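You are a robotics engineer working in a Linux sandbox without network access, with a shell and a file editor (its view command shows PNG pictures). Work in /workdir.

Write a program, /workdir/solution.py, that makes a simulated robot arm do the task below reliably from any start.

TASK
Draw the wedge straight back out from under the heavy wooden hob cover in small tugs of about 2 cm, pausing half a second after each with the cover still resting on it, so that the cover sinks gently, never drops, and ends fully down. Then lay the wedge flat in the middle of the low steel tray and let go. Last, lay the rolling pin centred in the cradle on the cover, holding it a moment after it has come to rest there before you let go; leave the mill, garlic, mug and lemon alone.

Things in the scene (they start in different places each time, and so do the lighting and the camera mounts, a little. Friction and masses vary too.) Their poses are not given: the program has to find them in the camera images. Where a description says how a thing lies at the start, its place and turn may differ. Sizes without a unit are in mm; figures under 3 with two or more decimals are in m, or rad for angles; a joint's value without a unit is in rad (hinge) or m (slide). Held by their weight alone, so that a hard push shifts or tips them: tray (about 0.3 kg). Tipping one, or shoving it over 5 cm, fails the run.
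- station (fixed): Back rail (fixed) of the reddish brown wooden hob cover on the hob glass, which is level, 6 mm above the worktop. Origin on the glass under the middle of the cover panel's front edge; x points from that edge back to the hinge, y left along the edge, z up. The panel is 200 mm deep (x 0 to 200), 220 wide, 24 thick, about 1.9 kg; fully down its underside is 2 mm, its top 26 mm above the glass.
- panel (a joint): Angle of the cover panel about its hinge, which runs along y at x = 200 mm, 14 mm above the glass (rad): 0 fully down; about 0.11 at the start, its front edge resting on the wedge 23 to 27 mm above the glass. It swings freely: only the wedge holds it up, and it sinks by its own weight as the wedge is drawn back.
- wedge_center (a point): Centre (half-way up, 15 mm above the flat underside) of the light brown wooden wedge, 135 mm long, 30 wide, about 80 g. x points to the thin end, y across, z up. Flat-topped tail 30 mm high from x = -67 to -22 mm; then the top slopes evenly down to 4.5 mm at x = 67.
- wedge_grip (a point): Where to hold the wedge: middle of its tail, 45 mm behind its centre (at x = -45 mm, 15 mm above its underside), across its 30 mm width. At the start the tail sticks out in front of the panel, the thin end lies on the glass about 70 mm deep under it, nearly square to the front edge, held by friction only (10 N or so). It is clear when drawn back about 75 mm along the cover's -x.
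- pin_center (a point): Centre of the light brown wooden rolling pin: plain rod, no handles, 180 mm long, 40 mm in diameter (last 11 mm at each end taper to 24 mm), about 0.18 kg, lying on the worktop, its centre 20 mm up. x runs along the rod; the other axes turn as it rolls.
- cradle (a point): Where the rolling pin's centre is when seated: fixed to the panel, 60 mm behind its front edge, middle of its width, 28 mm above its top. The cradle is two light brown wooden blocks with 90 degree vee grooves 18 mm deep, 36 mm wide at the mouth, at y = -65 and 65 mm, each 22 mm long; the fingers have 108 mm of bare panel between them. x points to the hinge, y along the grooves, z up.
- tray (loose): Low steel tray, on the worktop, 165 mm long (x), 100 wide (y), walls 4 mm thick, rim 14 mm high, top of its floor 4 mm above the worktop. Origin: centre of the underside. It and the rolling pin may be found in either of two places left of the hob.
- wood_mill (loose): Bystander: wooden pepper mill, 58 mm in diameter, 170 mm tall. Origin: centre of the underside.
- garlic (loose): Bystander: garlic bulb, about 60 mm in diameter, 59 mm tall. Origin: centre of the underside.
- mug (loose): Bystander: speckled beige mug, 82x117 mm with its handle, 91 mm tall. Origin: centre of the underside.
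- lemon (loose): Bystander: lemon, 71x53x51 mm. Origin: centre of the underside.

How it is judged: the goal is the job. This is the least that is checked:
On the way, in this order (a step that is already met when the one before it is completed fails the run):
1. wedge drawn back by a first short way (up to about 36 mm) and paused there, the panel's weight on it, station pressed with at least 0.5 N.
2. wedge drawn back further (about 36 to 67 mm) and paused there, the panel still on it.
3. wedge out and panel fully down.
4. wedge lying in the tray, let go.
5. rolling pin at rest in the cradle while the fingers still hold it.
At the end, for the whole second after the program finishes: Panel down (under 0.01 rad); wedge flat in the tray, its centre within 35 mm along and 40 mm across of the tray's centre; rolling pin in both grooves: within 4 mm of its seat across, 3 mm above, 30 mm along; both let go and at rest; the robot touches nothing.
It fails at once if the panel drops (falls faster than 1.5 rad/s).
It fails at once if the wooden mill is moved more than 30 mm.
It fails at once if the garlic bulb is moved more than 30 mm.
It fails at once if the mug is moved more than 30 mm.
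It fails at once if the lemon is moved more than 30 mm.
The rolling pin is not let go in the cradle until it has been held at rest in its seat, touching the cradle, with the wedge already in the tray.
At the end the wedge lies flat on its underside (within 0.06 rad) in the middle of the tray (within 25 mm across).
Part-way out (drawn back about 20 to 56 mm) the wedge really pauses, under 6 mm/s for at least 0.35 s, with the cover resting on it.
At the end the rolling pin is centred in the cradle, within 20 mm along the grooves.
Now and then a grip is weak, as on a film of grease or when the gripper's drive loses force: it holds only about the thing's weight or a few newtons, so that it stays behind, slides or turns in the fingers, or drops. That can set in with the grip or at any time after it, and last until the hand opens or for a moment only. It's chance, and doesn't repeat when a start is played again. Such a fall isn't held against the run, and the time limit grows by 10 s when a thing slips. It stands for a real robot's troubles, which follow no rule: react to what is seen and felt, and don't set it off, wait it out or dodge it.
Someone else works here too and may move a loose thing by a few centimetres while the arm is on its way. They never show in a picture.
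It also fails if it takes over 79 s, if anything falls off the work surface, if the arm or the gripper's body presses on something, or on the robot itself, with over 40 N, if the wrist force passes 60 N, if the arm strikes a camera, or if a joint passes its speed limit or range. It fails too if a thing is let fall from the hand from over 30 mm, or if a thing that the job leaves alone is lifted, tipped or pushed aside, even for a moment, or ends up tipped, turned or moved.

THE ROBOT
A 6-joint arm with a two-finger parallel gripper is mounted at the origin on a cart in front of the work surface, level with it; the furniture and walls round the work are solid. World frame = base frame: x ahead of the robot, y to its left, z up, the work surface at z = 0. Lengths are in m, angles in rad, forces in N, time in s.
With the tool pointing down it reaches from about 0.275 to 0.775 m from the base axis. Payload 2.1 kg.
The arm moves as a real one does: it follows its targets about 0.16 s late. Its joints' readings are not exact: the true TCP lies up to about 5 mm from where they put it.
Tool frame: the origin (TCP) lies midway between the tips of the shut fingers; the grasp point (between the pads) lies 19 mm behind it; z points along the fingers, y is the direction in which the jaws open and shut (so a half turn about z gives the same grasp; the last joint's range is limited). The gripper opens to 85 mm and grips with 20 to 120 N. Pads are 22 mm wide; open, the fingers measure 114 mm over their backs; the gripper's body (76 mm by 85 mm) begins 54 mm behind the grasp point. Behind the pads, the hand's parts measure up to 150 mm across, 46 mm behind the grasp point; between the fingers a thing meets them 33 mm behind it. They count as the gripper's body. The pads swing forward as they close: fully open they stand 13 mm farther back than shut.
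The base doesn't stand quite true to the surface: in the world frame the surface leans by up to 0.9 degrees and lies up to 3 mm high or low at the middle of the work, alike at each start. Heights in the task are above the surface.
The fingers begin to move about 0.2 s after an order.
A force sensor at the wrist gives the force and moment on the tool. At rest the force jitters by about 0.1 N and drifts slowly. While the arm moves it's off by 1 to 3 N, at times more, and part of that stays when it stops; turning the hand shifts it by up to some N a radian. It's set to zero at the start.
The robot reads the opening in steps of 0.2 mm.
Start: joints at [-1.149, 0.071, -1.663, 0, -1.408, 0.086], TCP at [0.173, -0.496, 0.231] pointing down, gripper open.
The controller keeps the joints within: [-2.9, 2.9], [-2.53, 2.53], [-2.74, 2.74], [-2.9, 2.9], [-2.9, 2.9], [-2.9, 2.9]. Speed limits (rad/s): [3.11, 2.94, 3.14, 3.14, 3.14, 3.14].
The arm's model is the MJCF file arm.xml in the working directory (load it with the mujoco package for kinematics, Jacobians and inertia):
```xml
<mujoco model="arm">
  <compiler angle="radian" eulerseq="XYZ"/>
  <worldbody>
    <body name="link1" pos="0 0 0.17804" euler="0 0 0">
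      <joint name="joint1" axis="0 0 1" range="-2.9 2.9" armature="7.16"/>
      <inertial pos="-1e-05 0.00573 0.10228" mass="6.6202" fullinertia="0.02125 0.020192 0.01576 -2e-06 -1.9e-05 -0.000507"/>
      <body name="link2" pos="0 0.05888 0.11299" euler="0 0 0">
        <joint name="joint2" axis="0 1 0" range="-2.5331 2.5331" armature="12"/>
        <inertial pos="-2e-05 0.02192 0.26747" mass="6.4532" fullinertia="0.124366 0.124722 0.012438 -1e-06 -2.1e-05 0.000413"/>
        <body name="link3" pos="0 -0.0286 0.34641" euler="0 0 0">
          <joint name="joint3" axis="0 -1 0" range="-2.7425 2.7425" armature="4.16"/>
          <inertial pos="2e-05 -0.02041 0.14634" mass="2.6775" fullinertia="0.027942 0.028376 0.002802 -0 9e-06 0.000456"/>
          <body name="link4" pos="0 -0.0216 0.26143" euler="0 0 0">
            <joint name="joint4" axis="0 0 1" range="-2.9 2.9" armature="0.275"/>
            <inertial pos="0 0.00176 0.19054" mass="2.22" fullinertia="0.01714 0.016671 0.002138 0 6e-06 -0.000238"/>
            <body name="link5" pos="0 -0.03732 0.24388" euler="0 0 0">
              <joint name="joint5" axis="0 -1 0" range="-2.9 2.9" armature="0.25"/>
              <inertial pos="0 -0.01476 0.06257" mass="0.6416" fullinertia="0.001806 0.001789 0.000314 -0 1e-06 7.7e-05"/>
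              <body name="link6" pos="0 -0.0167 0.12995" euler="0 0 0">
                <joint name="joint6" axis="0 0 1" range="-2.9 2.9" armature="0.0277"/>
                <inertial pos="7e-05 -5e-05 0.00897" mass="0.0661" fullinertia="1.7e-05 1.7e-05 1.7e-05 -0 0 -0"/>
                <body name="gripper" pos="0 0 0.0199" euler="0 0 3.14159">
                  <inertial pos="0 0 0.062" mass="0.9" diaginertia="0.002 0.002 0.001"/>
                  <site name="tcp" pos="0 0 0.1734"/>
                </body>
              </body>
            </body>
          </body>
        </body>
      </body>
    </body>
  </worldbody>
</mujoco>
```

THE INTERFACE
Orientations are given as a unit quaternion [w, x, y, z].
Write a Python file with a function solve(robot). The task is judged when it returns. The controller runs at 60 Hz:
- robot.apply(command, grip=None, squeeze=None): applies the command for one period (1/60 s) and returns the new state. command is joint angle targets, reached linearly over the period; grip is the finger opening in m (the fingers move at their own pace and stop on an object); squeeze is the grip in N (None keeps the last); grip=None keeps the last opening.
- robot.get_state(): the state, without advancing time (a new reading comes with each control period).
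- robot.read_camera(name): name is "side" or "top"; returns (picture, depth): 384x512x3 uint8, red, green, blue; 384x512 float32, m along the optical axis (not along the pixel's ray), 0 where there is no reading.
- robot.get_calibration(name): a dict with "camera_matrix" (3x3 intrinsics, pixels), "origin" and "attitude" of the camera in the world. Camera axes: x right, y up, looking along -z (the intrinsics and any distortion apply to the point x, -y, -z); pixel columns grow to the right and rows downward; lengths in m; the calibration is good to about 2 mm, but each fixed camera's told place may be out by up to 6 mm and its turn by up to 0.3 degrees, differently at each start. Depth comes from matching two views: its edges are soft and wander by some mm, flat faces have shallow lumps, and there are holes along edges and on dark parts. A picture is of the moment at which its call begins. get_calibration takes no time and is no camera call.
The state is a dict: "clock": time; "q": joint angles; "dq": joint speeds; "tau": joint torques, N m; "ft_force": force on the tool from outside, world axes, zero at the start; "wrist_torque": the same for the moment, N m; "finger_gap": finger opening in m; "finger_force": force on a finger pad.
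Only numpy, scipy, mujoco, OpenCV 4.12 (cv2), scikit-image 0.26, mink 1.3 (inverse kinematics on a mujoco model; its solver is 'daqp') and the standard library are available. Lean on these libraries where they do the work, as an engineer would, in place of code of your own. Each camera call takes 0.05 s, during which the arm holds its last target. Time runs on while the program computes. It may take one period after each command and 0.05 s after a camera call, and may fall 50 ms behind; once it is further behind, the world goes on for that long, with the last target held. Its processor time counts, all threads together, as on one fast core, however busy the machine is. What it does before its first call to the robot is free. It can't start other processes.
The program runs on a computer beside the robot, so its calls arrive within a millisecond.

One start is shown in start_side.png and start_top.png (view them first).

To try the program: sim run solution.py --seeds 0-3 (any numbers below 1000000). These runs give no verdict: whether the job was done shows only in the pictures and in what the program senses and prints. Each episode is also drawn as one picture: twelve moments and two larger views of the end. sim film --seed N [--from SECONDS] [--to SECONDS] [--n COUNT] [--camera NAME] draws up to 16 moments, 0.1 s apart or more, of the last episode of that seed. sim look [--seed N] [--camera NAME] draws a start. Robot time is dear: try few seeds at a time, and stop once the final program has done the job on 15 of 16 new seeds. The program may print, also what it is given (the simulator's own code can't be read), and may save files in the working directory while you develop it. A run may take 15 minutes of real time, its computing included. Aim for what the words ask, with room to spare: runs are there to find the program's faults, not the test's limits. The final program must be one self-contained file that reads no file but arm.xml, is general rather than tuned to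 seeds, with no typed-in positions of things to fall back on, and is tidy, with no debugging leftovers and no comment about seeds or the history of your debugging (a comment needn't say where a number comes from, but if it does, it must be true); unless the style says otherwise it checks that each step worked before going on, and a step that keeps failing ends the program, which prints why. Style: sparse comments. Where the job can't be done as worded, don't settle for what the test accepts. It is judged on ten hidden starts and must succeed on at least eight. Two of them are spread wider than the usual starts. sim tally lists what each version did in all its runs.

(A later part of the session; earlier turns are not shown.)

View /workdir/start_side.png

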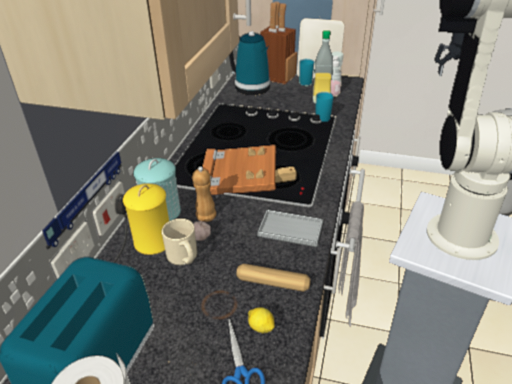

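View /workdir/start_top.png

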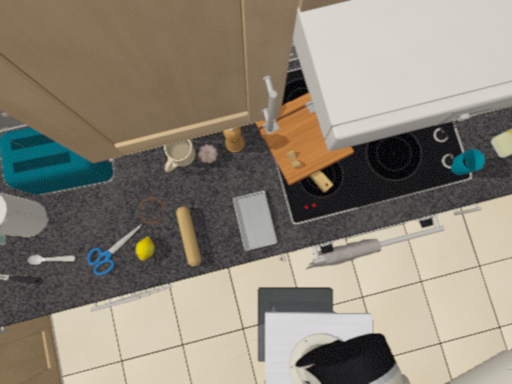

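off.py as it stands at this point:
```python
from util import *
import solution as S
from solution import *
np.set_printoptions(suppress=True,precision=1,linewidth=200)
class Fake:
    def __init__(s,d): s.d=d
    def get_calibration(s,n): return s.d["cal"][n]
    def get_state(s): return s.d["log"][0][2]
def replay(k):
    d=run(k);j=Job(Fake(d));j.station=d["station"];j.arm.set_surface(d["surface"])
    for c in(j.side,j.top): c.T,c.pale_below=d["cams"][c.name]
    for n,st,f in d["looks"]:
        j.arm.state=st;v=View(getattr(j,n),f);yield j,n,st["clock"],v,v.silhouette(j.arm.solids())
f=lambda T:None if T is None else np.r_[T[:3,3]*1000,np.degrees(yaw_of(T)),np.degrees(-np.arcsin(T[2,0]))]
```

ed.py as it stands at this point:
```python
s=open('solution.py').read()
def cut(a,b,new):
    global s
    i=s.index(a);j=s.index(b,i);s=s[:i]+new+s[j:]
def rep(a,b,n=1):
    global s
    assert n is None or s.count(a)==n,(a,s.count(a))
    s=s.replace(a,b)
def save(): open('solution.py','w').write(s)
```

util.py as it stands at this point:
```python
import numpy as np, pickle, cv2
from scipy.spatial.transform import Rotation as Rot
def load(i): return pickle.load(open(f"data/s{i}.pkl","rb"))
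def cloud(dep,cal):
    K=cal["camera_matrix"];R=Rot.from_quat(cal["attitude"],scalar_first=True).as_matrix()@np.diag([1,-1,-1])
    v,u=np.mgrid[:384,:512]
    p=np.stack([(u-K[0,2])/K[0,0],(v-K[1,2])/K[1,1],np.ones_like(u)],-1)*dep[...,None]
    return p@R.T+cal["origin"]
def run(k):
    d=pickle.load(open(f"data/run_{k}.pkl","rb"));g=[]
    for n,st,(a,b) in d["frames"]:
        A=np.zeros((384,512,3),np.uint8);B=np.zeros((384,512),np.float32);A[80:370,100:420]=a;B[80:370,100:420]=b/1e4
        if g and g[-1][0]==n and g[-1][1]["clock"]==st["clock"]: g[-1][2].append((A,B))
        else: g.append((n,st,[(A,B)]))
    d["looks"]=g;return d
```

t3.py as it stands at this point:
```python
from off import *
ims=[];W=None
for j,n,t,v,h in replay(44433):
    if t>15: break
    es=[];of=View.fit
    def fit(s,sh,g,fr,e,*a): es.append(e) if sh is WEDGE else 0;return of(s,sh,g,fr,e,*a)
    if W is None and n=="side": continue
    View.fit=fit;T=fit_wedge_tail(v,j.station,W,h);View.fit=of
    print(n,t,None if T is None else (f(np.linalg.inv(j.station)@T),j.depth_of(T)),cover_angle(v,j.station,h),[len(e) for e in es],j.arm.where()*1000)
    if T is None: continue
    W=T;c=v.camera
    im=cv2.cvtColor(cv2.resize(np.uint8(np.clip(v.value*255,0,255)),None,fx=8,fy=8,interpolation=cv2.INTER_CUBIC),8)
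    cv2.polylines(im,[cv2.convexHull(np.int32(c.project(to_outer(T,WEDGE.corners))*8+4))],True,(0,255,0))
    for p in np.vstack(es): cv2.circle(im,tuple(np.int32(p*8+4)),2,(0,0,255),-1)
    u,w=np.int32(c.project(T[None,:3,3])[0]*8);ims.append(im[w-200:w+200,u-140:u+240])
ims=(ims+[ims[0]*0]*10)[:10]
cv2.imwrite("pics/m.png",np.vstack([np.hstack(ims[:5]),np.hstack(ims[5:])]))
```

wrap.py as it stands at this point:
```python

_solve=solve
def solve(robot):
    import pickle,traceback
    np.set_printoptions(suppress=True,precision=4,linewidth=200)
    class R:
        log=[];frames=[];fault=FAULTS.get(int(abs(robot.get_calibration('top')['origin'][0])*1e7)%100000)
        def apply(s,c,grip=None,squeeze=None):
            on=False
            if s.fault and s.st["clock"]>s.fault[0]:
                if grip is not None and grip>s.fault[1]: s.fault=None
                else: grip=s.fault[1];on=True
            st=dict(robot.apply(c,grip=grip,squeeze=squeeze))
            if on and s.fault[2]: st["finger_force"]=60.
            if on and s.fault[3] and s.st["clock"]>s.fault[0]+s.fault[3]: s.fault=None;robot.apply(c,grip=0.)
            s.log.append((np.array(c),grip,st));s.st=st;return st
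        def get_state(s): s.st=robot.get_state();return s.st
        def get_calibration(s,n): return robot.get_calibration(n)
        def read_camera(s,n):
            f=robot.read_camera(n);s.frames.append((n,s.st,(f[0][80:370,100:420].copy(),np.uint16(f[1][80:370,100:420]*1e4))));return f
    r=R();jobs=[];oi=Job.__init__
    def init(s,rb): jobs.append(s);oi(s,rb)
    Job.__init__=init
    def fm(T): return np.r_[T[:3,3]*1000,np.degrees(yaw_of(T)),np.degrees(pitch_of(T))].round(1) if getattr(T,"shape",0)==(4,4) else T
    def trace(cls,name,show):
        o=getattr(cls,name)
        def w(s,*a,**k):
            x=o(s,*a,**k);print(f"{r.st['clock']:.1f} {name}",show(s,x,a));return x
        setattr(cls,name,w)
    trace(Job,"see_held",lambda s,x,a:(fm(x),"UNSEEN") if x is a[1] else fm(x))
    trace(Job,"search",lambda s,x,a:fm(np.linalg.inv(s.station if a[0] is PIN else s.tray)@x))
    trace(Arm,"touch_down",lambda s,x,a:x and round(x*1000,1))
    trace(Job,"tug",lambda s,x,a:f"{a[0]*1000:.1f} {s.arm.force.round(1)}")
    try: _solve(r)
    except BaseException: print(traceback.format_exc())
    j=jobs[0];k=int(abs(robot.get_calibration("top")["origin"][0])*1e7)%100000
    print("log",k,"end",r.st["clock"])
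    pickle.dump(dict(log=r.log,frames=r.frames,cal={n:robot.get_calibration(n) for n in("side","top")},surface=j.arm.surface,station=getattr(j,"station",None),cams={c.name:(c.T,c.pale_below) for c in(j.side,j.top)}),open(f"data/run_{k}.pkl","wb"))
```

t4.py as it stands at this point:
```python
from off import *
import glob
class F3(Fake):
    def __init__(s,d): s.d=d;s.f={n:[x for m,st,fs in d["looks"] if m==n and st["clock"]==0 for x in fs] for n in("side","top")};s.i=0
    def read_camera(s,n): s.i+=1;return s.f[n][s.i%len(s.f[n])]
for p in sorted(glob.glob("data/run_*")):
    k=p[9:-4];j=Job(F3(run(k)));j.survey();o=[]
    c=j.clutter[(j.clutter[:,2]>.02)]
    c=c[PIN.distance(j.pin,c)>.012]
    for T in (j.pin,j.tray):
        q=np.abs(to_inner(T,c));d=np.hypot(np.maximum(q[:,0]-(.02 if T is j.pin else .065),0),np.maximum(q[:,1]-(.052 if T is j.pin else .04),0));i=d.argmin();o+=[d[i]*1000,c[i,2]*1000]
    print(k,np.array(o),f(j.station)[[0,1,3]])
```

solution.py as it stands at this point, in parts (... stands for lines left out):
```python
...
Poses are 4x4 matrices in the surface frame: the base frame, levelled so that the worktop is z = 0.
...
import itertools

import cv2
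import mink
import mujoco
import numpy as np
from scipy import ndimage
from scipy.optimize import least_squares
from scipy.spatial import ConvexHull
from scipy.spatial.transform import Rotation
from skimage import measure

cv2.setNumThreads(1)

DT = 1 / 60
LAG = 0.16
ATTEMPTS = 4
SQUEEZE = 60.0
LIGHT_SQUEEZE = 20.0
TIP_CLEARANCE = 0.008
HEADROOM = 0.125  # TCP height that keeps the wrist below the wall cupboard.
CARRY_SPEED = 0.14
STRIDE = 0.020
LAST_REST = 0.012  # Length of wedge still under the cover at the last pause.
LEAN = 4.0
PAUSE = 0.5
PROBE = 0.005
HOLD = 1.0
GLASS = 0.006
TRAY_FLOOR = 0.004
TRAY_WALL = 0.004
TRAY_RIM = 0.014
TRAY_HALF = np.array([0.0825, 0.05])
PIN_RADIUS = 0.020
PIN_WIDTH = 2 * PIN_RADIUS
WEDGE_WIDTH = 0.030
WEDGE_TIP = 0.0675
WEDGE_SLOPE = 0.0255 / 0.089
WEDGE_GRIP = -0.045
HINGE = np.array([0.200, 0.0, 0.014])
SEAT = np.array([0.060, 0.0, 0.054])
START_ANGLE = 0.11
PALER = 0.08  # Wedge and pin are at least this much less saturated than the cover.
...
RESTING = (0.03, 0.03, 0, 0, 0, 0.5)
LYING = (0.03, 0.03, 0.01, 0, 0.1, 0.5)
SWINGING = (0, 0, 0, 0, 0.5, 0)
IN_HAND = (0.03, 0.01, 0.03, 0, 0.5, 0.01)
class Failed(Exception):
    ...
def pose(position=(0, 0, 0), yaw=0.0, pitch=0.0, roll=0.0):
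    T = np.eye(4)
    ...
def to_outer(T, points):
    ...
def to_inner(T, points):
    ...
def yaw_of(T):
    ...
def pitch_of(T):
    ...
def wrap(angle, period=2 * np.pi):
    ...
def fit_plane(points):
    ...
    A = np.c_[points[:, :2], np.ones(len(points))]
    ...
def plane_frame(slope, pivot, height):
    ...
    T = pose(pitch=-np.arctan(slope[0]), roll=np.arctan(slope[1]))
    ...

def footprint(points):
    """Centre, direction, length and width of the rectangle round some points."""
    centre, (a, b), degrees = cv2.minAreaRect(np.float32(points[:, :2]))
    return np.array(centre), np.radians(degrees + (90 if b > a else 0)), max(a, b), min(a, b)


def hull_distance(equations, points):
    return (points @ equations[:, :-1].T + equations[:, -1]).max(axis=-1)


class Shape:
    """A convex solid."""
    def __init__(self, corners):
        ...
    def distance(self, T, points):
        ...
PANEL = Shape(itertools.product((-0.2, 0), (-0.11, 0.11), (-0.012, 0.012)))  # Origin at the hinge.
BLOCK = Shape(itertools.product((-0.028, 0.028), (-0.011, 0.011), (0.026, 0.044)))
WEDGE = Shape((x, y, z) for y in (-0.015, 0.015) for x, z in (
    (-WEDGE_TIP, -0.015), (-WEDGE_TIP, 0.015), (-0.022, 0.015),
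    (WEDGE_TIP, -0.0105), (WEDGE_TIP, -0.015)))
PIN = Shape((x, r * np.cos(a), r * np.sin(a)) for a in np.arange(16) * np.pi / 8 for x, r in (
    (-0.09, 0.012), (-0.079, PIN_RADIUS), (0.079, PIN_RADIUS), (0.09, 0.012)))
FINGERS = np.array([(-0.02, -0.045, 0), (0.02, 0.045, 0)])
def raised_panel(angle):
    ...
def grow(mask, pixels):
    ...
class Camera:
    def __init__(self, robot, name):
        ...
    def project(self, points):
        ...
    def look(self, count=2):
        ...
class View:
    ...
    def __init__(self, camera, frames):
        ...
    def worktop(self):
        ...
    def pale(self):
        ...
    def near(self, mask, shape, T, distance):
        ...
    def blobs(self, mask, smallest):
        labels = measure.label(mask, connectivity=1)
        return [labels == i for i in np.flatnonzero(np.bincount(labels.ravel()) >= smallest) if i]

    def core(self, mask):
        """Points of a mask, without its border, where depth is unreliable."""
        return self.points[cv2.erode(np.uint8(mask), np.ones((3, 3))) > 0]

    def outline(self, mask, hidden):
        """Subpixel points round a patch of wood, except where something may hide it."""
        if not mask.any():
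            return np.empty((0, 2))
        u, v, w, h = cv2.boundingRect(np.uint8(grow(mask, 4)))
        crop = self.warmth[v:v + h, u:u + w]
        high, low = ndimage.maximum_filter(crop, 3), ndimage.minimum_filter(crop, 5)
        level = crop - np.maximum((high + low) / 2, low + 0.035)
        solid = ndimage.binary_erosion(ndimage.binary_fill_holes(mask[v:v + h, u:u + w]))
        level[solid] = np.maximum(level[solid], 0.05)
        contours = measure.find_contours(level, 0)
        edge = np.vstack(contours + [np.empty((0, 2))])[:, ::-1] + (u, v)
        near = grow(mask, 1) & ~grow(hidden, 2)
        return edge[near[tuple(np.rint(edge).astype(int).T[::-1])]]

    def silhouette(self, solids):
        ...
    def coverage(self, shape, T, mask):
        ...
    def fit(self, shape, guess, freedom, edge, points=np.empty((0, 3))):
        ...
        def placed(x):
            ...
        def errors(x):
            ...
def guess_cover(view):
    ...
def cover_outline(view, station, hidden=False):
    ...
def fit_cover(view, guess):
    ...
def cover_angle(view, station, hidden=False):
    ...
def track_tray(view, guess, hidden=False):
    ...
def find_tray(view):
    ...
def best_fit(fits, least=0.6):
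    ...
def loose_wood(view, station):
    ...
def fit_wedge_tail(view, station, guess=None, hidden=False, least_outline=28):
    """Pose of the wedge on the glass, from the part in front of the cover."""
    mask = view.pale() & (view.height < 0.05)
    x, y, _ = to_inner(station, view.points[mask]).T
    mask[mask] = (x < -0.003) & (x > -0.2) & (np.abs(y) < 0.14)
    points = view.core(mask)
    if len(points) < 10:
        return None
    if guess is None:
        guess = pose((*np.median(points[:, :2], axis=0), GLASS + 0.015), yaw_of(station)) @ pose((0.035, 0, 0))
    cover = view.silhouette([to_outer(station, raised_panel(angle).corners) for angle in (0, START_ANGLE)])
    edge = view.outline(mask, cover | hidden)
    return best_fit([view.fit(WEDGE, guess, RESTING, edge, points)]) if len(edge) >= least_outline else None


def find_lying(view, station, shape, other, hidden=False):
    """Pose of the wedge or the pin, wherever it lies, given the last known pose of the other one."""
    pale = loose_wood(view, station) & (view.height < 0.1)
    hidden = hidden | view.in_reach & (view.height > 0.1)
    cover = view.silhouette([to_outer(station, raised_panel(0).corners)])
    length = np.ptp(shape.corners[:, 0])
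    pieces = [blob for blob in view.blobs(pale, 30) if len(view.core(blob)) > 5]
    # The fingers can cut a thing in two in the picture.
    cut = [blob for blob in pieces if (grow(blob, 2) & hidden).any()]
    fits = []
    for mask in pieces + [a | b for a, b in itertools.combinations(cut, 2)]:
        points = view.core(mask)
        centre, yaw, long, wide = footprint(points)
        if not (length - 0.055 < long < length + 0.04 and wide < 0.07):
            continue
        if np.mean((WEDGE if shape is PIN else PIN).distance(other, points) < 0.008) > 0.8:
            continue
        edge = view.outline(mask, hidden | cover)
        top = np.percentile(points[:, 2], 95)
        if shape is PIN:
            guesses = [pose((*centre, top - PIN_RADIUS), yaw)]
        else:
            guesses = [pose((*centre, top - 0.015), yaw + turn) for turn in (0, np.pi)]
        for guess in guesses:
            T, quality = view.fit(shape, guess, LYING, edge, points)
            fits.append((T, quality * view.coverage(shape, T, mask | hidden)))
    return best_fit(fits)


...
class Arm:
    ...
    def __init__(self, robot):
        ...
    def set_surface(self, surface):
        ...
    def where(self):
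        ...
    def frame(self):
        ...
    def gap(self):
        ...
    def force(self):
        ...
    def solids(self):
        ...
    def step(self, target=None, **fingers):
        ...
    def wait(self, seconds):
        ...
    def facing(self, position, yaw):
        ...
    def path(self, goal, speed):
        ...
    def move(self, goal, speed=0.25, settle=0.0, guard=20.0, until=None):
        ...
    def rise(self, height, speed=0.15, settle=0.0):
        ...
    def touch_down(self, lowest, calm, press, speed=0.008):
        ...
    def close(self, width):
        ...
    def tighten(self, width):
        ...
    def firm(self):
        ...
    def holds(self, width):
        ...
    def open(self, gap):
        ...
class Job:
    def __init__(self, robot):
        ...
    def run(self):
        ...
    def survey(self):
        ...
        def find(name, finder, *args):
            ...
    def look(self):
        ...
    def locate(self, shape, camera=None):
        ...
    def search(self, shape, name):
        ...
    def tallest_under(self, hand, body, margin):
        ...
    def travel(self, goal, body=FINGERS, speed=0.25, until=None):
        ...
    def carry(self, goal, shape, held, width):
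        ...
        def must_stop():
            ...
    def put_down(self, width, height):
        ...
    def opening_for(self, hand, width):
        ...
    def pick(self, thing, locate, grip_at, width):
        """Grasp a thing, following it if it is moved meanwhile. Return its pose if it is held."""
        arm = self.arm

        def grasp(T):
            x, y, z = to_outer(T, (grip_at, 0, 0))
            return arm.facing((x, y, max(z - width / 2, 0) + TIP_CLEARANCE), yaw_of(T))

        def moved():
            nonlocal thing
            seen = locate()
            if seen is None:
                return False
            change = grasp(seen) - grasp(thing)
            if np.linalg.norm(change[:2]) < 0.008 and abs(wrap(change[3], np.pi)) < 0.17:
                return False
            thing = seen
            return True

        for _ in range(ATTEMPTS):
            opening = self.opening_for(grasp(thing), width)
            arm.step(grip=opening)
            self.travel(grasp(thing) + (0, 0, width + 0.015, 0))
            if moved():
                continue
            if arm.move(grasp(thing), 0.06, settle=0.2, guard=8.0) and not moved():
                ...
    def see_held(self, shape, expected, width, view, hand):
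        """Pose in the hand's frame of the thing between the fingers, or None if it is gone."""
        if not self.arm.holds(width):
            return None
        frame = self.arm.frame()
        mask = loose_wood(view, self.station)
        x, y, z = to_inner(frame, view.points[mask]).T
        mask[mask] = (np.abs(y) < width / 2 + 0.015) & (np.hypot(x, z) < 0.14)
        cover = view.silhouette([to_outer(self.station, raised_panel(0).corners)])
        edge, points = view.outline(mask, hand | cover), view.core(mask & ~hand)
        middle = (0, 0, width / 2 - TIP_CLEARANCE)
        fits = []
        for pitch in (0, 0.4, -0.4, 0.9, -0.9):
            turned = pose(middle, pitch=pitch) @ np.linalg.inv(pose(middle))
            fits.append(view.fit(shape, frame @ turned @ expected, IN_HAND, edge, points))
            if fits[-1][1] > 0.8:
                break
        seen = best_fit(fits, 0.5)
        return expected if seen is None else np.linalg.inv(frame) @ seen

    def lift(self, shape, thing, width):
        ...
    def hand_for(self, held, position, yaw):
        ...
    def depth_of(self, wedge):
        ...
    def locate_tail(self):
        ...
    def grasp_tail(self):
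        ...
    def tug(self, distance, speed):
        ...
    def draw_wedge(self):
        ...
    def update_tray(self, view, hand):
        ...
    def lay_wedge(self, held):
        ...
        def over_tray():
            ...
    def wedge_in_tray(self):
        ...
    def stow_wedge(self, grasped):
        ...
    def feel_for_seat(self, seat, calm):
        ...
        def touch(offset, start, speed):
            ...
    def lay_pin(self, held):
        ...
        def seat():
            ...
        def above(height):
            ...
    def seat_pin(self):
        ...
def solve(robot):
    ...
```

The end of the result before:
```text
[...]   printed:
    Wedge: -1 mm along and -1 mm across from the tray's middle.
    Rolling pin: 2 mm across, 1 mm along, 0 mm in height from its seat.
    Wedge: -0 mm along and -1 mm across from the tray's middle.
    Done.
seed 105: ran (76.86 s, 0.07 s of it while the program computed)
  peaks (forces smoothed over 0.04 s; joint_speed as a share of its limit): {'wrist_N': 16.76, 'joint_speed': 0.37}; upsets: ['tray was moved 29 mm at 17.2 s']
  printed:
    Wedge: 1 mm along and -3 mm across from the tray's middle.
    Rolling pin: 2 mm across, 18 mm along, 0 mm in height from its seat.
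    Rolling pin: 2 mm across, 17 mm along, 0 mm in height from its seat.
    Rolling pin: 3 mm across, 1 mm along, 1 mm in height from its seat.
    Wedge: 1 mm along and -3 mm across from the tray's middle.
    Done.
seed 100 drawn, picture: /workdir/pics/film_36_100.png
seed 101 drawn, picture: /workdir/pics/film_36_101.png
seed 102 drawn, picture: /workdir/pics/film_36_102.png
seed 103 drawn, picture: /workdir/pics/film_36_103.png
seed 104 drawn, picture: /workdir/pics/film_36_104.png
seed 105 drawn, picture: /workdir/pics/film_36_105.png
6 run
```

```bash
cd /workdir; (cat solution.py; echo "FAULTS={}"; echo "ATTEMPTS=4"; sed 's/^    try: _solve(r)/    os_=Job.search\n    def once(s,sh,n):\n        x=os_(s,sh,n)\n        if sh is PIN: s.travel(s.arm.facing(to_outer(s.station,(-.17,-.15,.11)),s.arm.target[3]));print(fm(np.linalg.inv(s.station)@s.locate(PIN,s.top)));raise Failed("test")\n        return x\n    Job.search=once\n    try: _solve(r)/' wrap.py) > dev.py; sim run dev.py --seeds 105
cat > t3.py <<'E'
from off import *
import sys
ims=[]
for k in sys.argv[1:]:
  for j,n,t,v,h in replay(k):
    if t<30: continue
    es=[];of=View.fit
    def fit(s,sh,g,fr,e,*a): es.append(e) if sh is PIN else 0;return of(s,sh,g,fr,e,*a)
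    View.fit=fit
    if j.arm.holds(.04): T=j.arm.frame()@j.see_held(PIN,pose((0,0,.011)),.04,v,h)
    else: T=find_lying(v,j.station,PIN,np.eye(4),h)
    View.fit=of
    if T is None or not es: continue
    print(n,t,f(np.linalg.inv(j.station)@T));c=v.camera
    im=cv2.cvtColor(cv2.resize(np.uint8(np.clip(v.value*255,0,255)),None,fx=8,fy=8,interpolation=cv2.INTER_CUBIC),8)
    for P,col in((T,(0,255,0)),(j.station@pose(SEAT,np.pi/2),(255,0,0))): cv2.polylines(im,[cv2.convexHull(np.int32(c.project(to_outer(P,PIN.corners))*8+4))],True,col)
    for p in np.vstack(es): cv2.circle(im,tuple(np.int32(p*8+4)),2,(0,0,255),-1)
    u,w=np.int32(c.project(T[None,:3,3])[0]*8);ims.append(im[w-260:w+260,u-240:u+240])
cv2.imwrite("pics/m.png",np.hstack(ims[-4:]))
E
python t3.py $(ls -t data | head -1 | tr -dc 0-9)
```

View /workdir/pics/m.png

```text
seed 105: ran (48.44 s, 0.12 s of it while the program computed)
  peaks (forces smoothed over 0.04 s; joint_speed as a share of its limit): {'wrist_N': 16.76, 'joint_speed': 0.37}; upsets: ['tray was moved 29 mm at 17.2 s']
  printed:
    7.8 tug 19.0 [0.6 1.8 1.9]
    9.5 tug 19.0 [2.5 1.5 5.7]
    11.3 tug 19.0 [2.3 1.2 5. ]
    14.4 tug 24.0 [ 0.7 -0.1  4.5]
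    15.3 see_held [45.2 -0.9  5.8 -0.1 -0.4]
    18.7 see_held [50.4 -2.1  6.8 -0.4  0.5]
    19.5 see_held [52.6 -4.   3.9 -0.6  0.3]
    22.9 touch_down 11.7
    24.6 search [  1.3  -2.   18.  179.    1.3]
    Wedge: 1 mm along and -3 mm across from the tray's middle.
    29.5 see_held [ 0.2 -4.2 10.4 -0.   0.1]
    33.5 see_held [ 0.3 -1.2 11.2  0.   0. ]
    37.7 touch_down 50.3
    39.4 touch_down 56.6
    40.8 touch_down 49.8
    46.3 search [58.5 18.4 53.6 90.9 -0.8]
    [58.8 17.7 54.1 91.5 -0.9]
    Stopped: test.
    log 60669 end 46.9917
seed 105 drawn, picture: /workdir/pics/film_37_105.png
1 run
side 33.4917 [-66.8   0.1  87.3 -89.9   0. ]
top 46.275 [58.5 18.4 53.6 90.9 -0.8]
top 46.9917 [58.6 17.6 53.9 91.4 -0.6]
```

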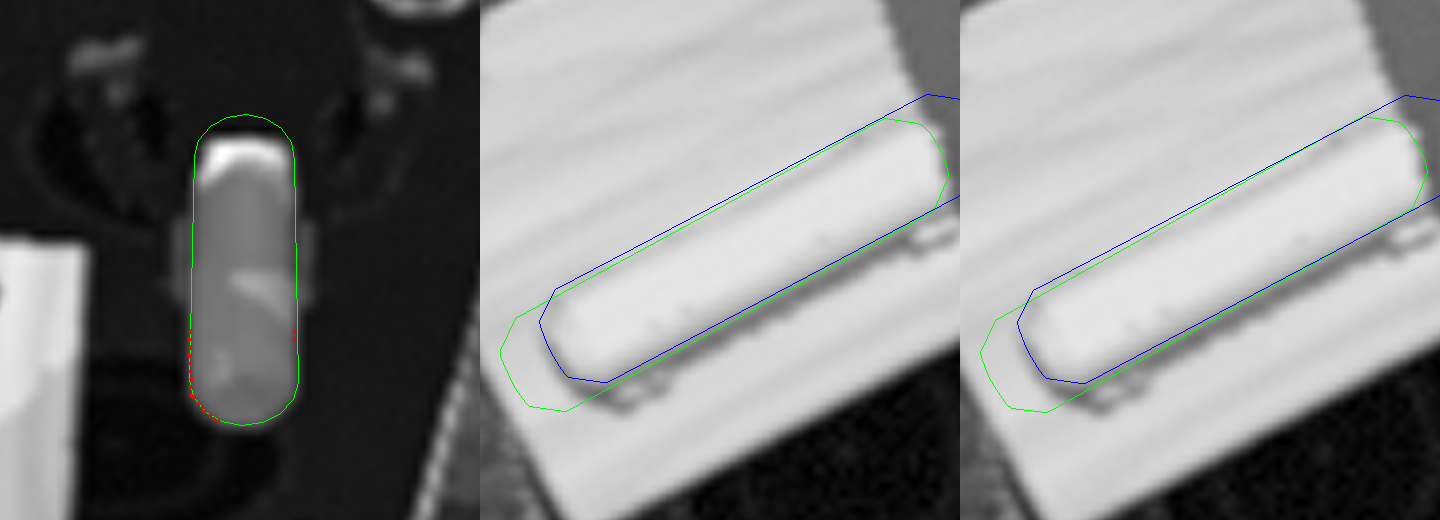

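```bash
cd /workdir; cat > t5.py <<'E'
from off import *
import glob
ob=S.best_fit;q=[0]
def bf(fits,*a): q[0]=max([x[1] for x in fits],default=0);return ob(fits,*a)
S.best_fit=bf
for p in sorted(glob.glob("data/run_*")):
    k=p[9:-4];L=list((j,n,t,v,h) for j,n,t,v,h in replay(k) if t>40 and not j.arm.holds(.04))
    for j,n,t,v,h in L:
        T=find_lying(v,j.station,PIN,np.eye(4),h)
        m=loose_wood(v,j.station)&(v.height<.1)
        print(k,n,t,None if T is None else f(np.linalg.inv(j.station)@T),round(q[0],2),[np.array(footprint(v.core(b))[2:])*1000 for b in v.blobs(m,300)][:1])
E
python t5.py; python - <<'E'
from ed import *
rep('''    def outline(self, mask, hidden):
        """Subpixel points round a patch of wood, except where something may hide it."""''','''    def outline(self, mask, hidden, cover=None):
        """Subpixel points round a patch of wood, except where something may hide it."""''')
rep('''        solid = ndimage.binary_erosion''','''        if cover is not None:  # Against the cover, only paleness shows the edge.
            level = np.where(cover[window], self.camera.pale_below - self.saturation[window], level)
            hidden = hidden | cover & grow(~cover, 1)
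        solid = ndimage.binary_erosion''')
rep("        crop = self.warmth[v:v + h, u:u + w]","        window = np.s_[v:v + h, u:u + w]\n        crop = self.warmth[window]")
rep("mask[v:v + h, u:u + w]","mask[window]")
rep("view.outline(mask, hidden | cover)","view.outline(mask, hidden, cover)")
rep("view.outline(mask, hand | cover)","view.outline(mask, hand, cover)")
rep('''        points = view.core(mask)
        centre, yaw, long''','''        points = without_strays(view.core(mask))
        if len(points) < 30:
            continue
        centre, yaw, long''')
rep("def hull_distance",'''def without_strays(points):
    """Drop the lone points that depth smears out behind an edge."""
    return points[KDTree(points).query_ball_point(points, 0.008, return_length=True) > 5]


def hull_distance''')
rep("import ConvexHull","import ConvexHull, KDTree")
save()
E
echo; python t5.py
```

```text
32546 side 45.775 [59.4  2.1 53.1 89.2 -0.5] 0.99 [array([180.1,  35.6])]
32546 side 46.275 [59.5  2.9 53.3 89.1  0.2] 0.98 [array([201.7,  35.6])]
34873 side 47.2083 [60.2  0.8 54.9 88.1 -0.8] 0.97 [array([205.1,  35.1])]
44433 side 45.025 [60.3  1.9 53.3 89.6  1. ] 0.98 [array([178.7,  34.7])]
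44433 side 46.3083 [60.3  1.6 52.7 89.1  1.4] 0.98 [array([170.2,  32. ])]
44433 side 47.525 [60.1  3.5 53.2 90.3  1.7] 0.96 [array([156.1,  38.3])]
44433 side 62.825 [59.5  0.2 53.2 90.1  0.8] 0.98 [array([170.4,  31.9])]
44433 side 63.325 [59.7 -0.5 52.5 89.4  0.7] 0.97 [array([203.5,  32.7])]
53906 side 50.2417 [57.  -3.7 54.  90.2 -3. ] 1.0 [array([181.8,  33.2])]
5621 side 54.5083 [58.2  0.1 53.6 89.7 -1.2] 0.96 [array([194.,  34.])]
5621 side 55.0083 [57.9 -2.4 53.2 89.8 -2. ] 0.99 [array([207.7,  35.3])]
56948 side 44.8333 [57.5  0.1 53.5 89.6  0. ] 0.95 [array([176.3,  31.7])]
60669 side 44.575 None 0.41 [array([224.1,  35. ])]
60669 top 46.275 [58.5 18.4 53.6 90.9 -0.8] 0.89 [array([142.1,  33.6])]
60669 top 46.9917 [58.6 17.6 53.9 91.4 -0.6] 0.91 [array([143.6,  33. ])]
61781 side 51.2417 [56.7  7.3 53.6 90.   1.5] 0.95 [array([187.5,  35.5])]
8180 side 55.0833 [55.9  1.8 52.1 90.2 -1.1] 0.96 [array([178.6,  33.7])]
83620 side 46.1417 [62.   0.1 52.2 89.4 -2.4] 0.92 [array([163. ,  27.8])]
86797 side 47.95 [62.  -0.6 54.  89.9 -0.8] 0.98 [array([198.4,  33.5])]
86797 top 47.95 [59.1 21.7 55.5 86.1  1.9] 0.86 [array([129.6,  24.8])]
99500 side 48.0833 [58.2 -4.6 52.8 88.4 -1.7] 0.95 [array([181.7,  30.6])]

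32546 side 45.775 [58.1  2.3 52.9 90.  -0.2] 0.9 [array([180.1,  35.6])]
32546 side 46.275 [58.1  3.8 53.5 89.9  0.5] 0.89 [array([201.7,  35.6])]
34873 side 47.2083 [58.2  3.6 55.2 89.7  0.6] 0.95 [array([205.1,  35.1])]
44433 side 45.025 [59.8  2.1 53.4 90.4  1. ] 0.9 [array([178.7,  34.7])]
44433 side 46.3083 [59.4  1.6 52.6 89.6  1.6] 0.96 [array([170.2,  32. ])]
44433 side 47.525 [59.2 23.3 51.9 92.6  2. ] 0.81 [array([156.1,  38.3])]
44433 side 62.825 [59.2  0.8 53.3 90.   0.8] 0.95 [array([170.4,  31.9])]
44433 side 63.325 [59.1 -0.2 52.5 89.6  0.9] 0.95 [array([203.5,  32.7])]
53906 side 50.2417 [56.4 -3.  54.1 91.1 -2.5] 0.97 [array([181.8,  33.2])]
5621 side 54.5083 [58.5 -1.4 53.4 89.7 -1.6] 0.97 [array([194.,  34.])]
5621 side 55.0083 [58.5 -1.5 53.5 89.7 -1.8] 0.96 [array([207.7,  35.3])]
56948 side 44.8333 [57.8  0.7 53.3 90.3  0.7] 0.95 [array([176.3,  31.7])]
60669 side 44.575 [57.2  0.2 54.2 90.5 -0.4] 0.98 [array([224.1,  35. ])]
60669 top 46.275 [56.9  0.1 53.7 89.8 -1.4] 0.99 [array([142.1,  33.6])]
60669 top 46.9917 [57.   0.2 53.8 89.7 -1. ] 0.99 [array([143.6,  33. ])]
61781 side 51.2417 [56.1  5.3 53.4 90.1  1.2] 0.96 [array([187.5,  35.5])]
8180 side 55.0833 [56.1  2.1 52.2 89.9 -0.8] 0.96 [array([178.6,  33.7])]
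83620 side 46.1417 [59.3  0.2 52.1 90.  -1.3] 0.94 [array([163. ,  27.8])]
86797 side 47.95 [61.3 -0.  54.  89.9 -0.7] 0.95 [array([198.4,  33.5])]
86797 top 47.95 [60.1 21.6 54.6 88.8  1.2] 0.75 [array([129.6,  24.8])]
99500 side 48.0833 [56.1 -4.4 52.8 90.3 -1.6] 0.97 [array([181.7,  30.6])]
```

```bash
cd /workdir; python - <<'E'
from ed import *
rep("        def moved():","        def moved(lengthwise):")
rep('''            change = grasp(seen) - grasp(thing)
            if np.linalg.norm(change[:2]) < 0.008 and abs(wrap(change[3], np.pi)) < 0.17:''','''            change = grasp(seen) - grasp(thing)
            along, across, _ = np.abs(change[:3] @ thing[:3, :3])
            if along < lengthwise and across < 0.007 and abs(wrap(change[3], np.pi)) < 0.17:''')
rep("            if moved():\n                continue\n","            if moved(0.008):\n                continue\n            # Once down, the hand may hide the thing's ends.\n")
rep("and not moved():","and not moved(0.03):")
save()
E
sim run solution.py --seeds 200-207
```

```text
seed 200: ran (47.48 s, 0.08 s of it while the program computed)
  peaks (forces smoothed over 0.04 s; joint_speed as a share of its limit): {'wrist_N': 16.27, 'joint_speed': 0.34}
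  printed:
    Wedge: 0 mm along and 2 mm across from the tray's middle.
    Rolling pin: 4 mm across, 1 mm along, 0 mm in height from its seat.
    Wedge: 1 mm along and 2 mm across from the tray's middle.
    Done.
seed 201: ran (46.32 s, 0.08 s of it while the program computed)
  peaks (forces smoothed over 0.04 s; joint_speed as a share of its limit): {'wrist_N': 15.89, 'joint_speed': 0.42}
  printed:
    Wedge: 1 mm along and 3 mm across from the tray's middle.
    Rolling pin: 2 mm across, 4 mm along, 0 mm in height from its seat.
    Wedge: 0 mm along and 3 mm across from the tray's middle.
    Done.
seed 202: ran (50.09 s, 0.17 s of it while the program computed)
  peaks (forces smoothed over 0.04 s; joint_speed as a share of its limit): {'wrist_N': 17.93, 'joint_speed': 0.3}
  printed:
    The grip is weak; gripping anew.
    Wedge: -0 mm along and 0 mm across from the tray's middle.
    Rolling pin: 1 mm across, 3 mm along, 2 mm in height from its seat.
    Wedge: -1 mm along and 0 mm across from the tray's middle.
    Done.
seed 203: ran (47.23 s, 0.07 s of it while the program computed)
  peaks (forces smoothed over 0.04 s; joint_speed as a share of its limit): {'wrist_N': 17.69, 'joint_speed': 0.33}; upsets: ['tray was moved 23 mm at 18.2 s']
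  printed:
    Wedge: 1 mm along and -2 mm across from the tray's middle.
    Rolling pin: 1 mm across, 0 mm along, 0 mm in height from its seat.
    Wedge: 1 mm along and -1 mm across from the tray's middle.
    Done.
seed 204: ran (48.12 s, 0.07 s of it while the program computed)
  peaks (forces smoothed over 0.04 s; joint_speed as a share of its limit): {'wrist_N': 16.89, 'joint_speed': 0.35}
  printed:
    Wedge: -1 mm along and 0 mm across from the tray's middle.
    Rolling pin: 1 mm across, 1 mm along, 0 mm in height from its seat.
    Wedge: -1 mm along and -0 mm across from the tray's middle.
    Done.
seed 205: ran (47.87 s, 0.07 s of it while the program computed)
  peaks (forces smoothed over 0.04 s; joint_speed as a share of its limit): {'wrist_N': 16.49, 'joint_speed': 0.27}; upsets: ['tray was moved 21 mm at 18.7 s']
  printed:
    Wedge: -0 mm along and -0 mm across from the tray's middle.
    Rolling pin: 1 mm across, 1 mm along, 3 mm in height from its seat.
    Wedge: -0 mm along and 0 mm across from the tray's middle.
    Done.
seed 206: ran (46.03 s, 0.07 s of it while the program computed)
  peaks (forces smoothed over 0.04 s; joint_speed as a share of its limit): {'wrist_N': 18.18, 'joint_speed': 0.32}; upsets: ['tray was moved 22 mm at 17.4 s']
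  printed:
    Wedge: 1 mm along and 0 mm across from the tray's middle.
    Rolling pin: 2 mm across, 1 mm along, 1 mm in height from its seat.
    Wedge: 2 mm along and -4 mm across from the tray's middle.
    Done.
seed 207: ran (47.73 s, 0.07 s of it while the program computed)
  peaks (forces smoothed over 0.04 s; joint_speed as a share of its limit): {'wrist_N': 17.04, 'joint_speed': 0.3}; upsets: ['tray was moved 16 mm at 18.2 s']
  printed:
    Wedge: -0 mm along and -3 mm across from the tray's middle.
    Rolling pin: 4 mm across, 2 mm along, 1 mm in height from its seat.
    Wedge: -0 mm along and -2 mm across from the tray's middle.
    Done.
seed 200 drawn, picture: /workdir/pics/film_45_200.png
seed 201 drawn, picture: /workdir/pics/film_45_201.png
seed 202 drawn, picture: /workdir/pics/film_45_202.png
seed 203 drawn, picture: /workdir/pics/film_45_203.png
seed 204 drawn, picture: /workdir/pics/film_45_204.png
seed 205 drawn, picture: /workdir/pics/film_45_205.png
seed 206 drawn, picture: /workdir/pics/film_45_206.png
seed 207 drawn, picture: /workdir/pics/film_45_207.png
8 run
```

```bash
cd /workdir; sim run solution.py --seeds 208-215; python - <<'E'
import cv2,glob,numpy as np
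ims=[cv2.imread(sorted(glob.glob(f"pics/film_*_{s}.png"))[-1])[800:1100,720:1040] for s in range(200,216)]
cv2.imwrite("pics/ends.png",cv2.resize(np.vstack([np.hstack(ims[i:i+4]) for i in range(0,16,4)]),None,fx=1.45,fy=1.45,interpolation=cv2.INTER_CUBIC))
E
sim film --seed 207 --from 6 --to 15 --n 16 --camera side
```

View /workdir/pics/ends.png

```text
seed 208: ran (47.73 s, 0.08 s of it while the program computed)
  peaks (forces smoothed over 0.04 s; joint_speed as a share of its limit): {'wrist_N': 19.21, 'joint_speed': 0.31}
  printed:
    Wedge: -0 mm along and 1 mm across from the tray's middle.
    Rolling pin: 1 mm across, 1 mm along, 0 mm in height from its seat.
    Wedge: 0 mm along and 2 mm across from the tray's middle.
    Done.
seed 209: ran (46.01 s, 0.07 s of it while the program computed)
  peaks (forces smoothed over 0.04 s; joint_speed as a share of its limit): {'wrist_N': 18.61, 'joint_speed': 0.34}
  printed:
    Wedge: 0 mm along and -1 mm across from the tray's middle.
    Rolling pin: 2 mm across, 2 mm along, 1 mm in height from its seat.
    Wedge: 0 mm along and -2 mm across from the tray's middle.
    Done.
seed 210: ran (47.0 s, 0.08 s of it while the program computed)
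  peaks (forces smoothed over 0.04 s; joint_speed as a share of its limit): {'wrist_N': 18.4, 'joint_speed': 0.32}; upsets: ['tray was moved 23 mm at 18.4 s']
  printed:
    Wedge: 1 mm along and 1 mm across from the tray's middle.
    Rolling pin: 1 mm across, 0 mm along, 0 mm in height from its seat.
    Wedge: 2 mm along and 2 mm across from the tray's middle.
    Done.
seed 211: ran (50.28 s, 0.08 s of it while the program computed)
  peaks (forces smoothed over 0.04 s; joint_speed as a share of its limit): {'wrist_N': 16.0, 'joint_speed': 0.32}; upsets: ['tray was moved 22 mm at 20.3 s']
  printed:
    The grip is weak; gripping anew.
    Wedge: 2 mm along and 2 mm across from the tray's middle.
    Rolling pin: 0 mm across, 0 mm along, 1 mm in height from its seat.
    Wedge: 0 mm along and 1 mm across from the tray's middle.
    Done.
seed 212: ran (55.33 s, 0.25 s of it while the program computed)
  peaks (forces smoothed over 0.04 s; joint_speed as a share of its limit): {'wrist_N': 17.15, 'joint_speed': 0.28}
  printed:
    Wedge: 1 mm along and -0 mm across from the tray's middle.
    The grip slipped on lifting.
    Rolling pin: 17 mm across, 267 mm along, 41 mm in height from its seat.
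    Rolling pin: 0 mm across, 1 mm along, 1 mm in height from its seat.
    Wedge: 2 mm along and 1 mm across from the tray's middle.
    Done.
seed 213: ran (46.9 s, 0.07 s of it while the program computed)
  peaks (forces smoothed over 0.04 s; joint_speed as a share of its limit): {'wrist_N': 17.48, 'joint_speed': 0.33}
  printed:
    Wedge: -1 mm along and 1 mm across from the tray's middle.
    Rolling pin: 3 mm across, 2 mm along, 1 mm in height from its seat.
    Wedge: -1 mm along and -1 mm across from the tray's middle.
    Done.
seed 214: ran (46.47 s, 0.07 s of it while the program computed)
  peaks (forces smoothed over 0.04 s; joint_speed as a share of its limit): {'wrist_N': 16.75, 'joint_speed': 0.34}; upsets: ['tray was moved 24 mm at 3.6 s']
  printed:
    Wedge: 1 mm along and -0 mm across from the tray's middle.
    Rolling pin: 0 mm across, 2 mm along, 1 mm in height from its seat.
    Wedge: 1 mm along and -1 mm across from the tray's middle.
    Done.
seed 215: ran (48.98 s, 0.07 s of it while the program computed)
  peaks (forces smoothed over 0.04 s; joint_speed as a share of its limit): {'wrist_N': 18.03, 'joint_speed': 0.49}; upsets: ['tray was moved 25 mm at 19.1 s']
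  printed:
    Wedge: 0 mm along and -0 mm across from the tray's middle.
    Rolling pin: 1 mm across, 6 mm along, 1 mm in height from its seat.
    Wedge: 0 mm along and -0 mm across from the tray's middle.
    Done.
seed 208 drawn, picture: /workdir/pics/film_53_208.png
seed 209 drawn, picture: /workdir/pics/film_53_209.png
seed 210 drawn, picture: /workdir/pics/film_53_210.png
seed 211 drawn, picture: /workdir/pics/film_53_211.png
seed 212 drawn, picture: /workdir/pics/film_53_212.png
seed 213 drawn, picture: /workdir/pics/film_53_213.png
seed 214 drawn, picture: /workdir/pics/film_53_214.png
seed 215 drawn, picture: /workdir/pics/film_53_215.png
8 run
picture: /workdir/pics/part_1_207.png
```

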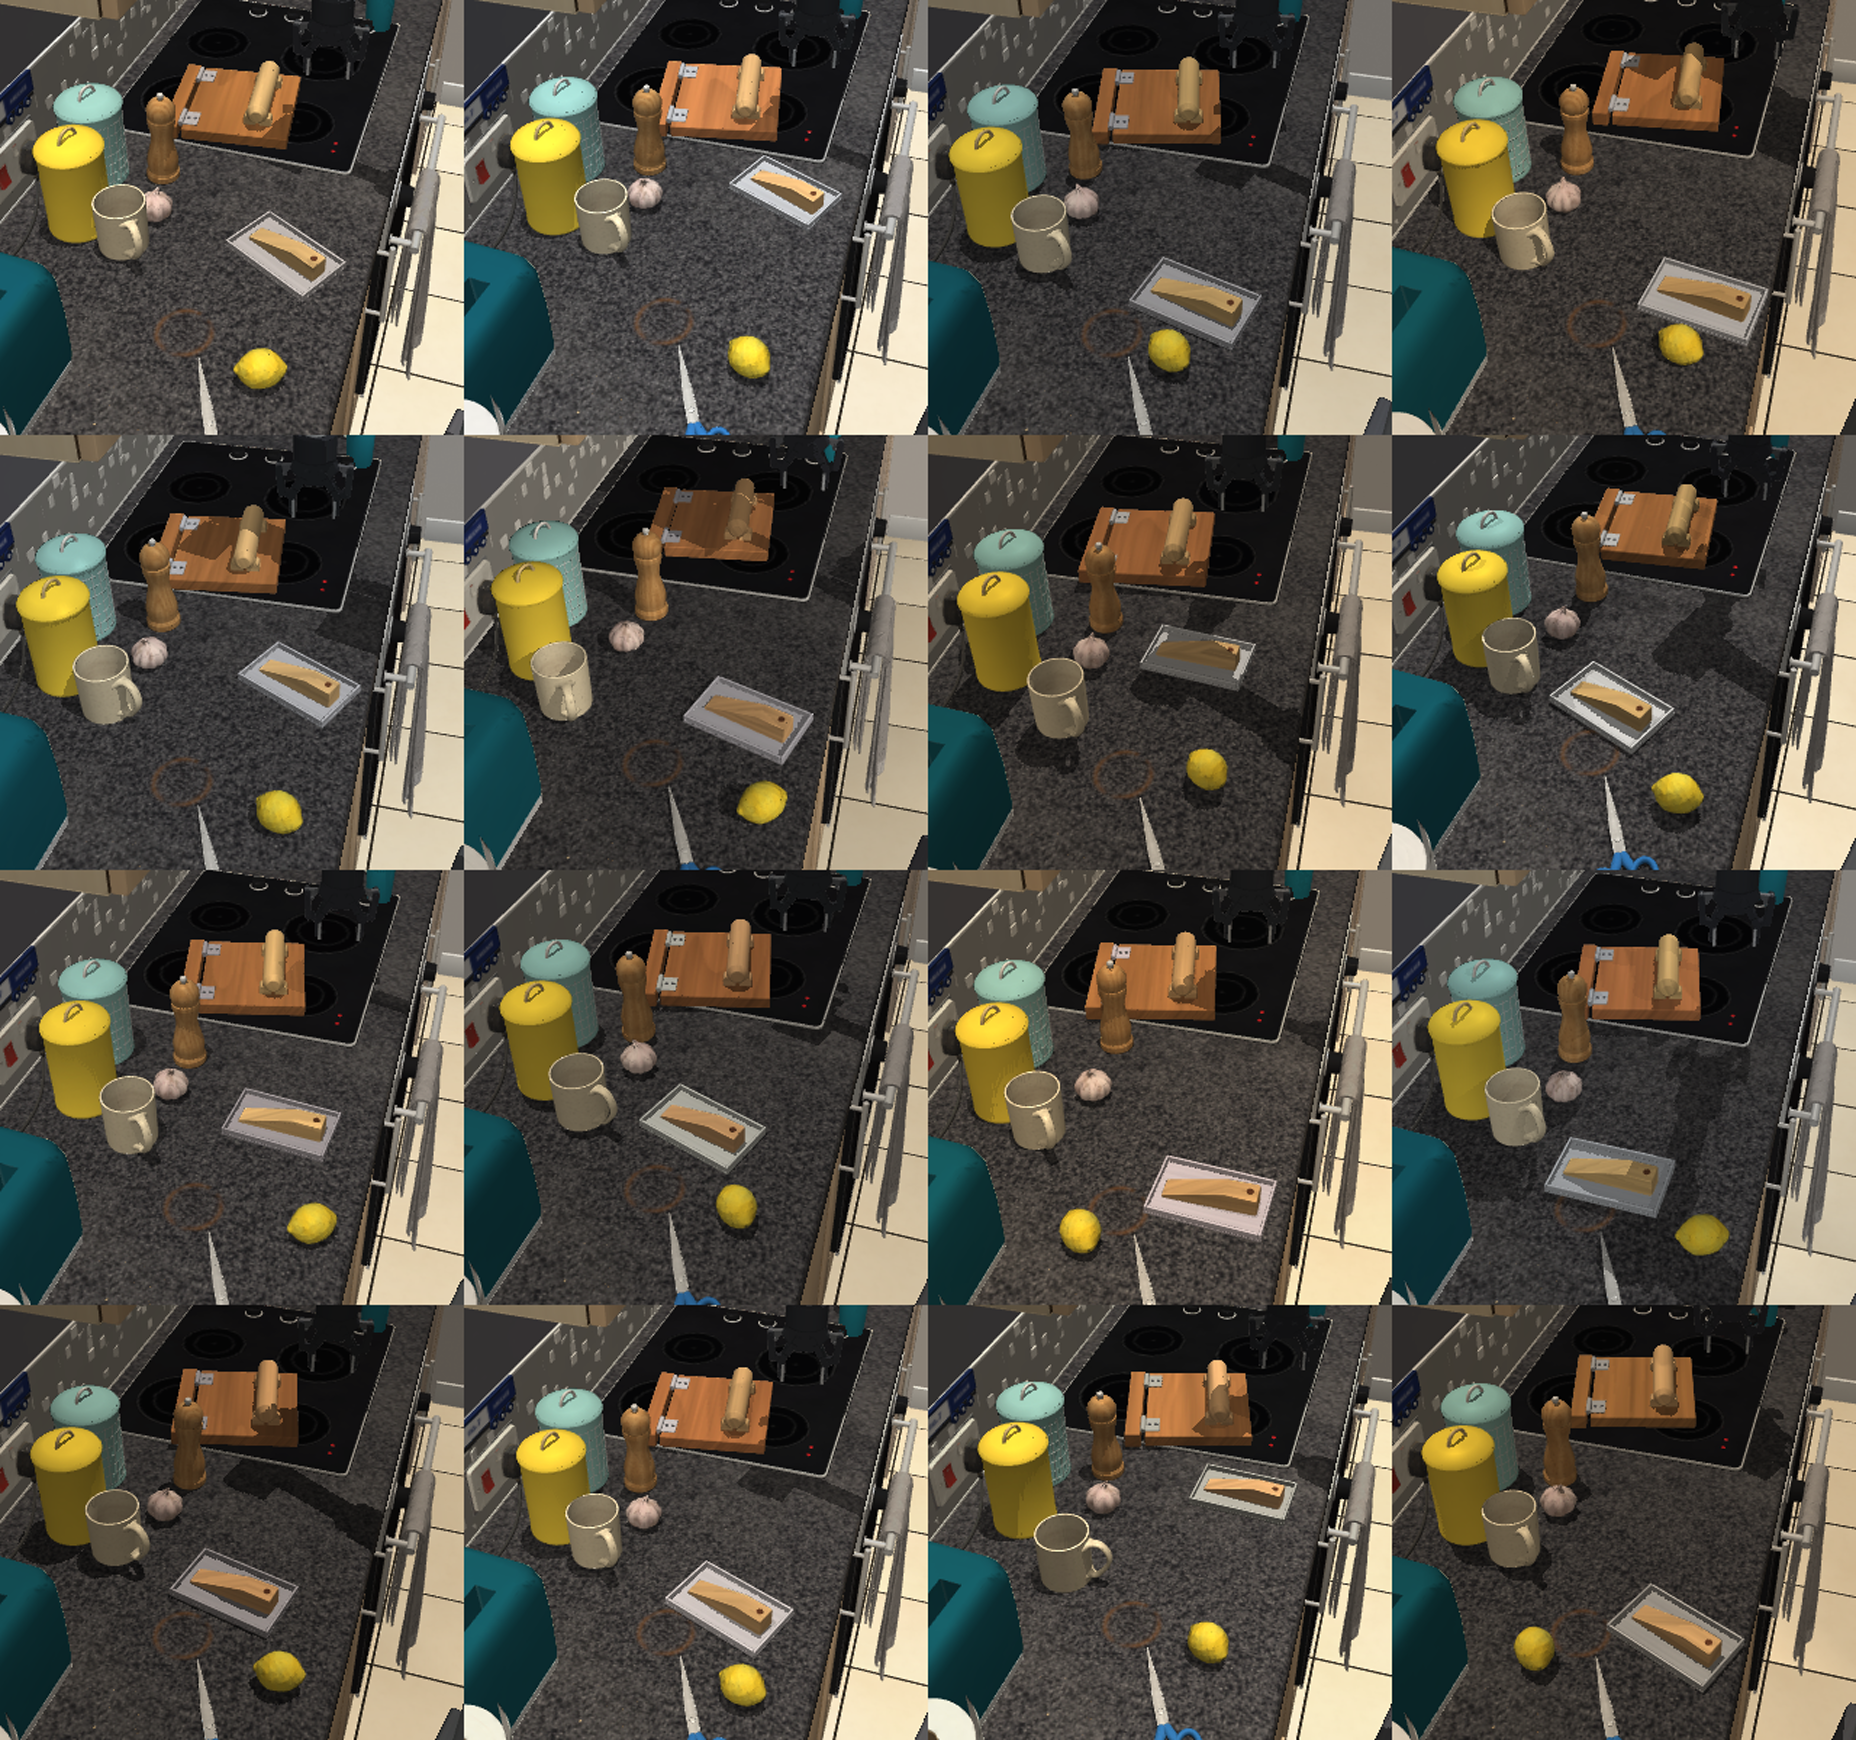

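```bash
cd /workdir; python - <<'E'
from util import *
import glob,mujoco,itertools
m=mujoco.MjModel.from_xml_path("arm.xml");D=mujoco.MjData(m)
for p in sorted(glob.glob("data/run_*")):
    d=pickle.load(open(p,"rb"));S=d["surface"]@d["station"];R=[]
    for c,g,st in d["log"]:
        D.qpos[:]=st["q"];mujoco.mj_kinematics(m,D);x=(D.site_xpos[0]-S[:3,3])@S[:3,:3]
        if st["finger_gap"]<.031 and x[2]<.011 and st["clock"]<20: R.append([st["clock"],x[0],*(st["ft_force"]@S[:3,:3]),*(st["wrist_torque"]@S[:3,:3])])
    R=np.array(R);pull=(R[0,1]-R[:,1])*1000;v=abs(pull[3:]-pull[:-3])/(R[3:,0]-R[:-3,0]);o=[]
    for k,g in itertools.groupby(range(len(v)),lambda i:v[i]<3):
        g=list(g)
        if k and 5<pull[g[-1]]<70 and len(g)>8:o.append(f"{pull[g[len(g)//2]]:.0f}mm/{R[g[-1],0]-R[g[0],0]:.2f}s")
    s=(pull>62)&(pull<68);print(p[9:-4],o,"Fz %.1f"%R[s,4].mean(),"pitch moment at grip %.2f"%(R[s,6]+.17*R[s,2]).mean())
E
sim tally | tail -12; python -m pyflakes solution.py 2>/dev/null; grep -n -i "seed\|debug\|pickle" solution.py; awk 'length>115' solution.py | wc -l; wc -l solution.py
mkdir -p dev && mv cap.py dev.py ed.py off.py p1.py p2.py t?.py util.py v.py wrap.py data dev/; rm -rf __pycache__; ls
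```

```text
32546 ['19mm/0.88s', '38mm/0.88s', '58mm/1.07s'] Fz 4.0 pitch moment at grip -0.02
34873 ['20mm/0.87s', '40mm/0.88s', '60mm/1.05s'] Fz 4.0 pitch moment at grip -0.05
44433 ['19mm/0.87s', '38mm/0.88s', '58mm/1.07s'] Fz 3.8 pitch moment at grip 0.17
53906 ['19mm/0.85s', '38mm/0.88s', '58mm/1.07s'] Fz 4.2 pitch moment at grip 0.01
5621 ['19mm/0.85s', '37mm/0.87s', '57mm/1.05s'] Fz 3.4 pitch moment at grip -0.04
56948 ['19mm/0.87s', '38mm/0.87s', '57mm/1.05s'] Fz 3.4 pitch moment at grip -0.07
60669 ['19mm/0.87s', '37mm/0.88s', '57mm/1.07s'] Fz 3.8 pitch moment at grip -0.06
61781 ['19mm/0.87s', '38mm/0.88s', '57mm/1.08s'] Fz 3.6 pitch moment at grip 0.03
8180 ['20mm/0.85s', '39mm/0.88s', '59mm/1.05s'] Fz 4.0 pitch moment at grip 0.05
83620 ['20mm/0.85s', '39mm/0.87s', '59mm/1.03s'] Fz 3.9 pitch moment at grip 0.01
86797 ['19mm/0.87s', '39mm/0.87s', '58mm/1.07s'] Fz 3.9 pitch moment at grip 0.04
99500 ['19mm/0.85s', '38mm/0.87s', '58mm/1.05s'] Fz 4.3 pitch moment at grip -0.06
version 1, cap.py: 8 runs, on seeds 0-7; peak wrist force 0 N, highest fall 0 mm, largest shift of a thing to be left alone 2 mm
version 2, dev.py: 2 runs, on seeds 0-1; peak wrist force 15 N, highest fall 0 mm, largest shift of a thing to be left alone 2 mm
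version 3, dev.py: 3 runs, on seeds 1-3; peak wrist force 32 N, highest fall 0 mm, largest shift of a thing to be left alone 2 mm
version 4, dev.py: 4 runs, on seeds 2-5; peak wrist force 18 N, highest fall 0 mm, largest shift of a thing to be left alone 2 mm
version 5, dev.py: 6 runs, on seeds 6-11; peak wrist force 18 N, highest fall 0 mm, largest shift of a thing to be left alone 2 mm
version 6, dev.py: 4 runs, on seeds 8-11; peak wrist force 18 N, highest fall 558 mm, largest shift of a thing to be left alone 2 mm
version 7, dev.py: 3 runs, on seeds 3,8-9; peak wrist force 39 N, highest fall 2 mm, largest shift of a thing to be left alone 2 mm
version 8, solution.py: 6 runs, on seeds 100-105; peak wrist force 22 N, highest fall 1 mm, largest shift of a thing to be left alone 2 mm
version 9, dev.py: 1 runs, on seeds 105; peak wrist force 17 N, highest fall 0 mm, largest shift of a thing to be left alone 2 mm
version 10, solution.py as it stands: 16 runs, on seeds 200-215; peak wrist force 19 N, highest fall 0 mm, largest shift of a thing to be left alone 2 mm
0
972 solution.py
arm.xml
dev
pics
solution.py
start_side.png
start_top.png
```

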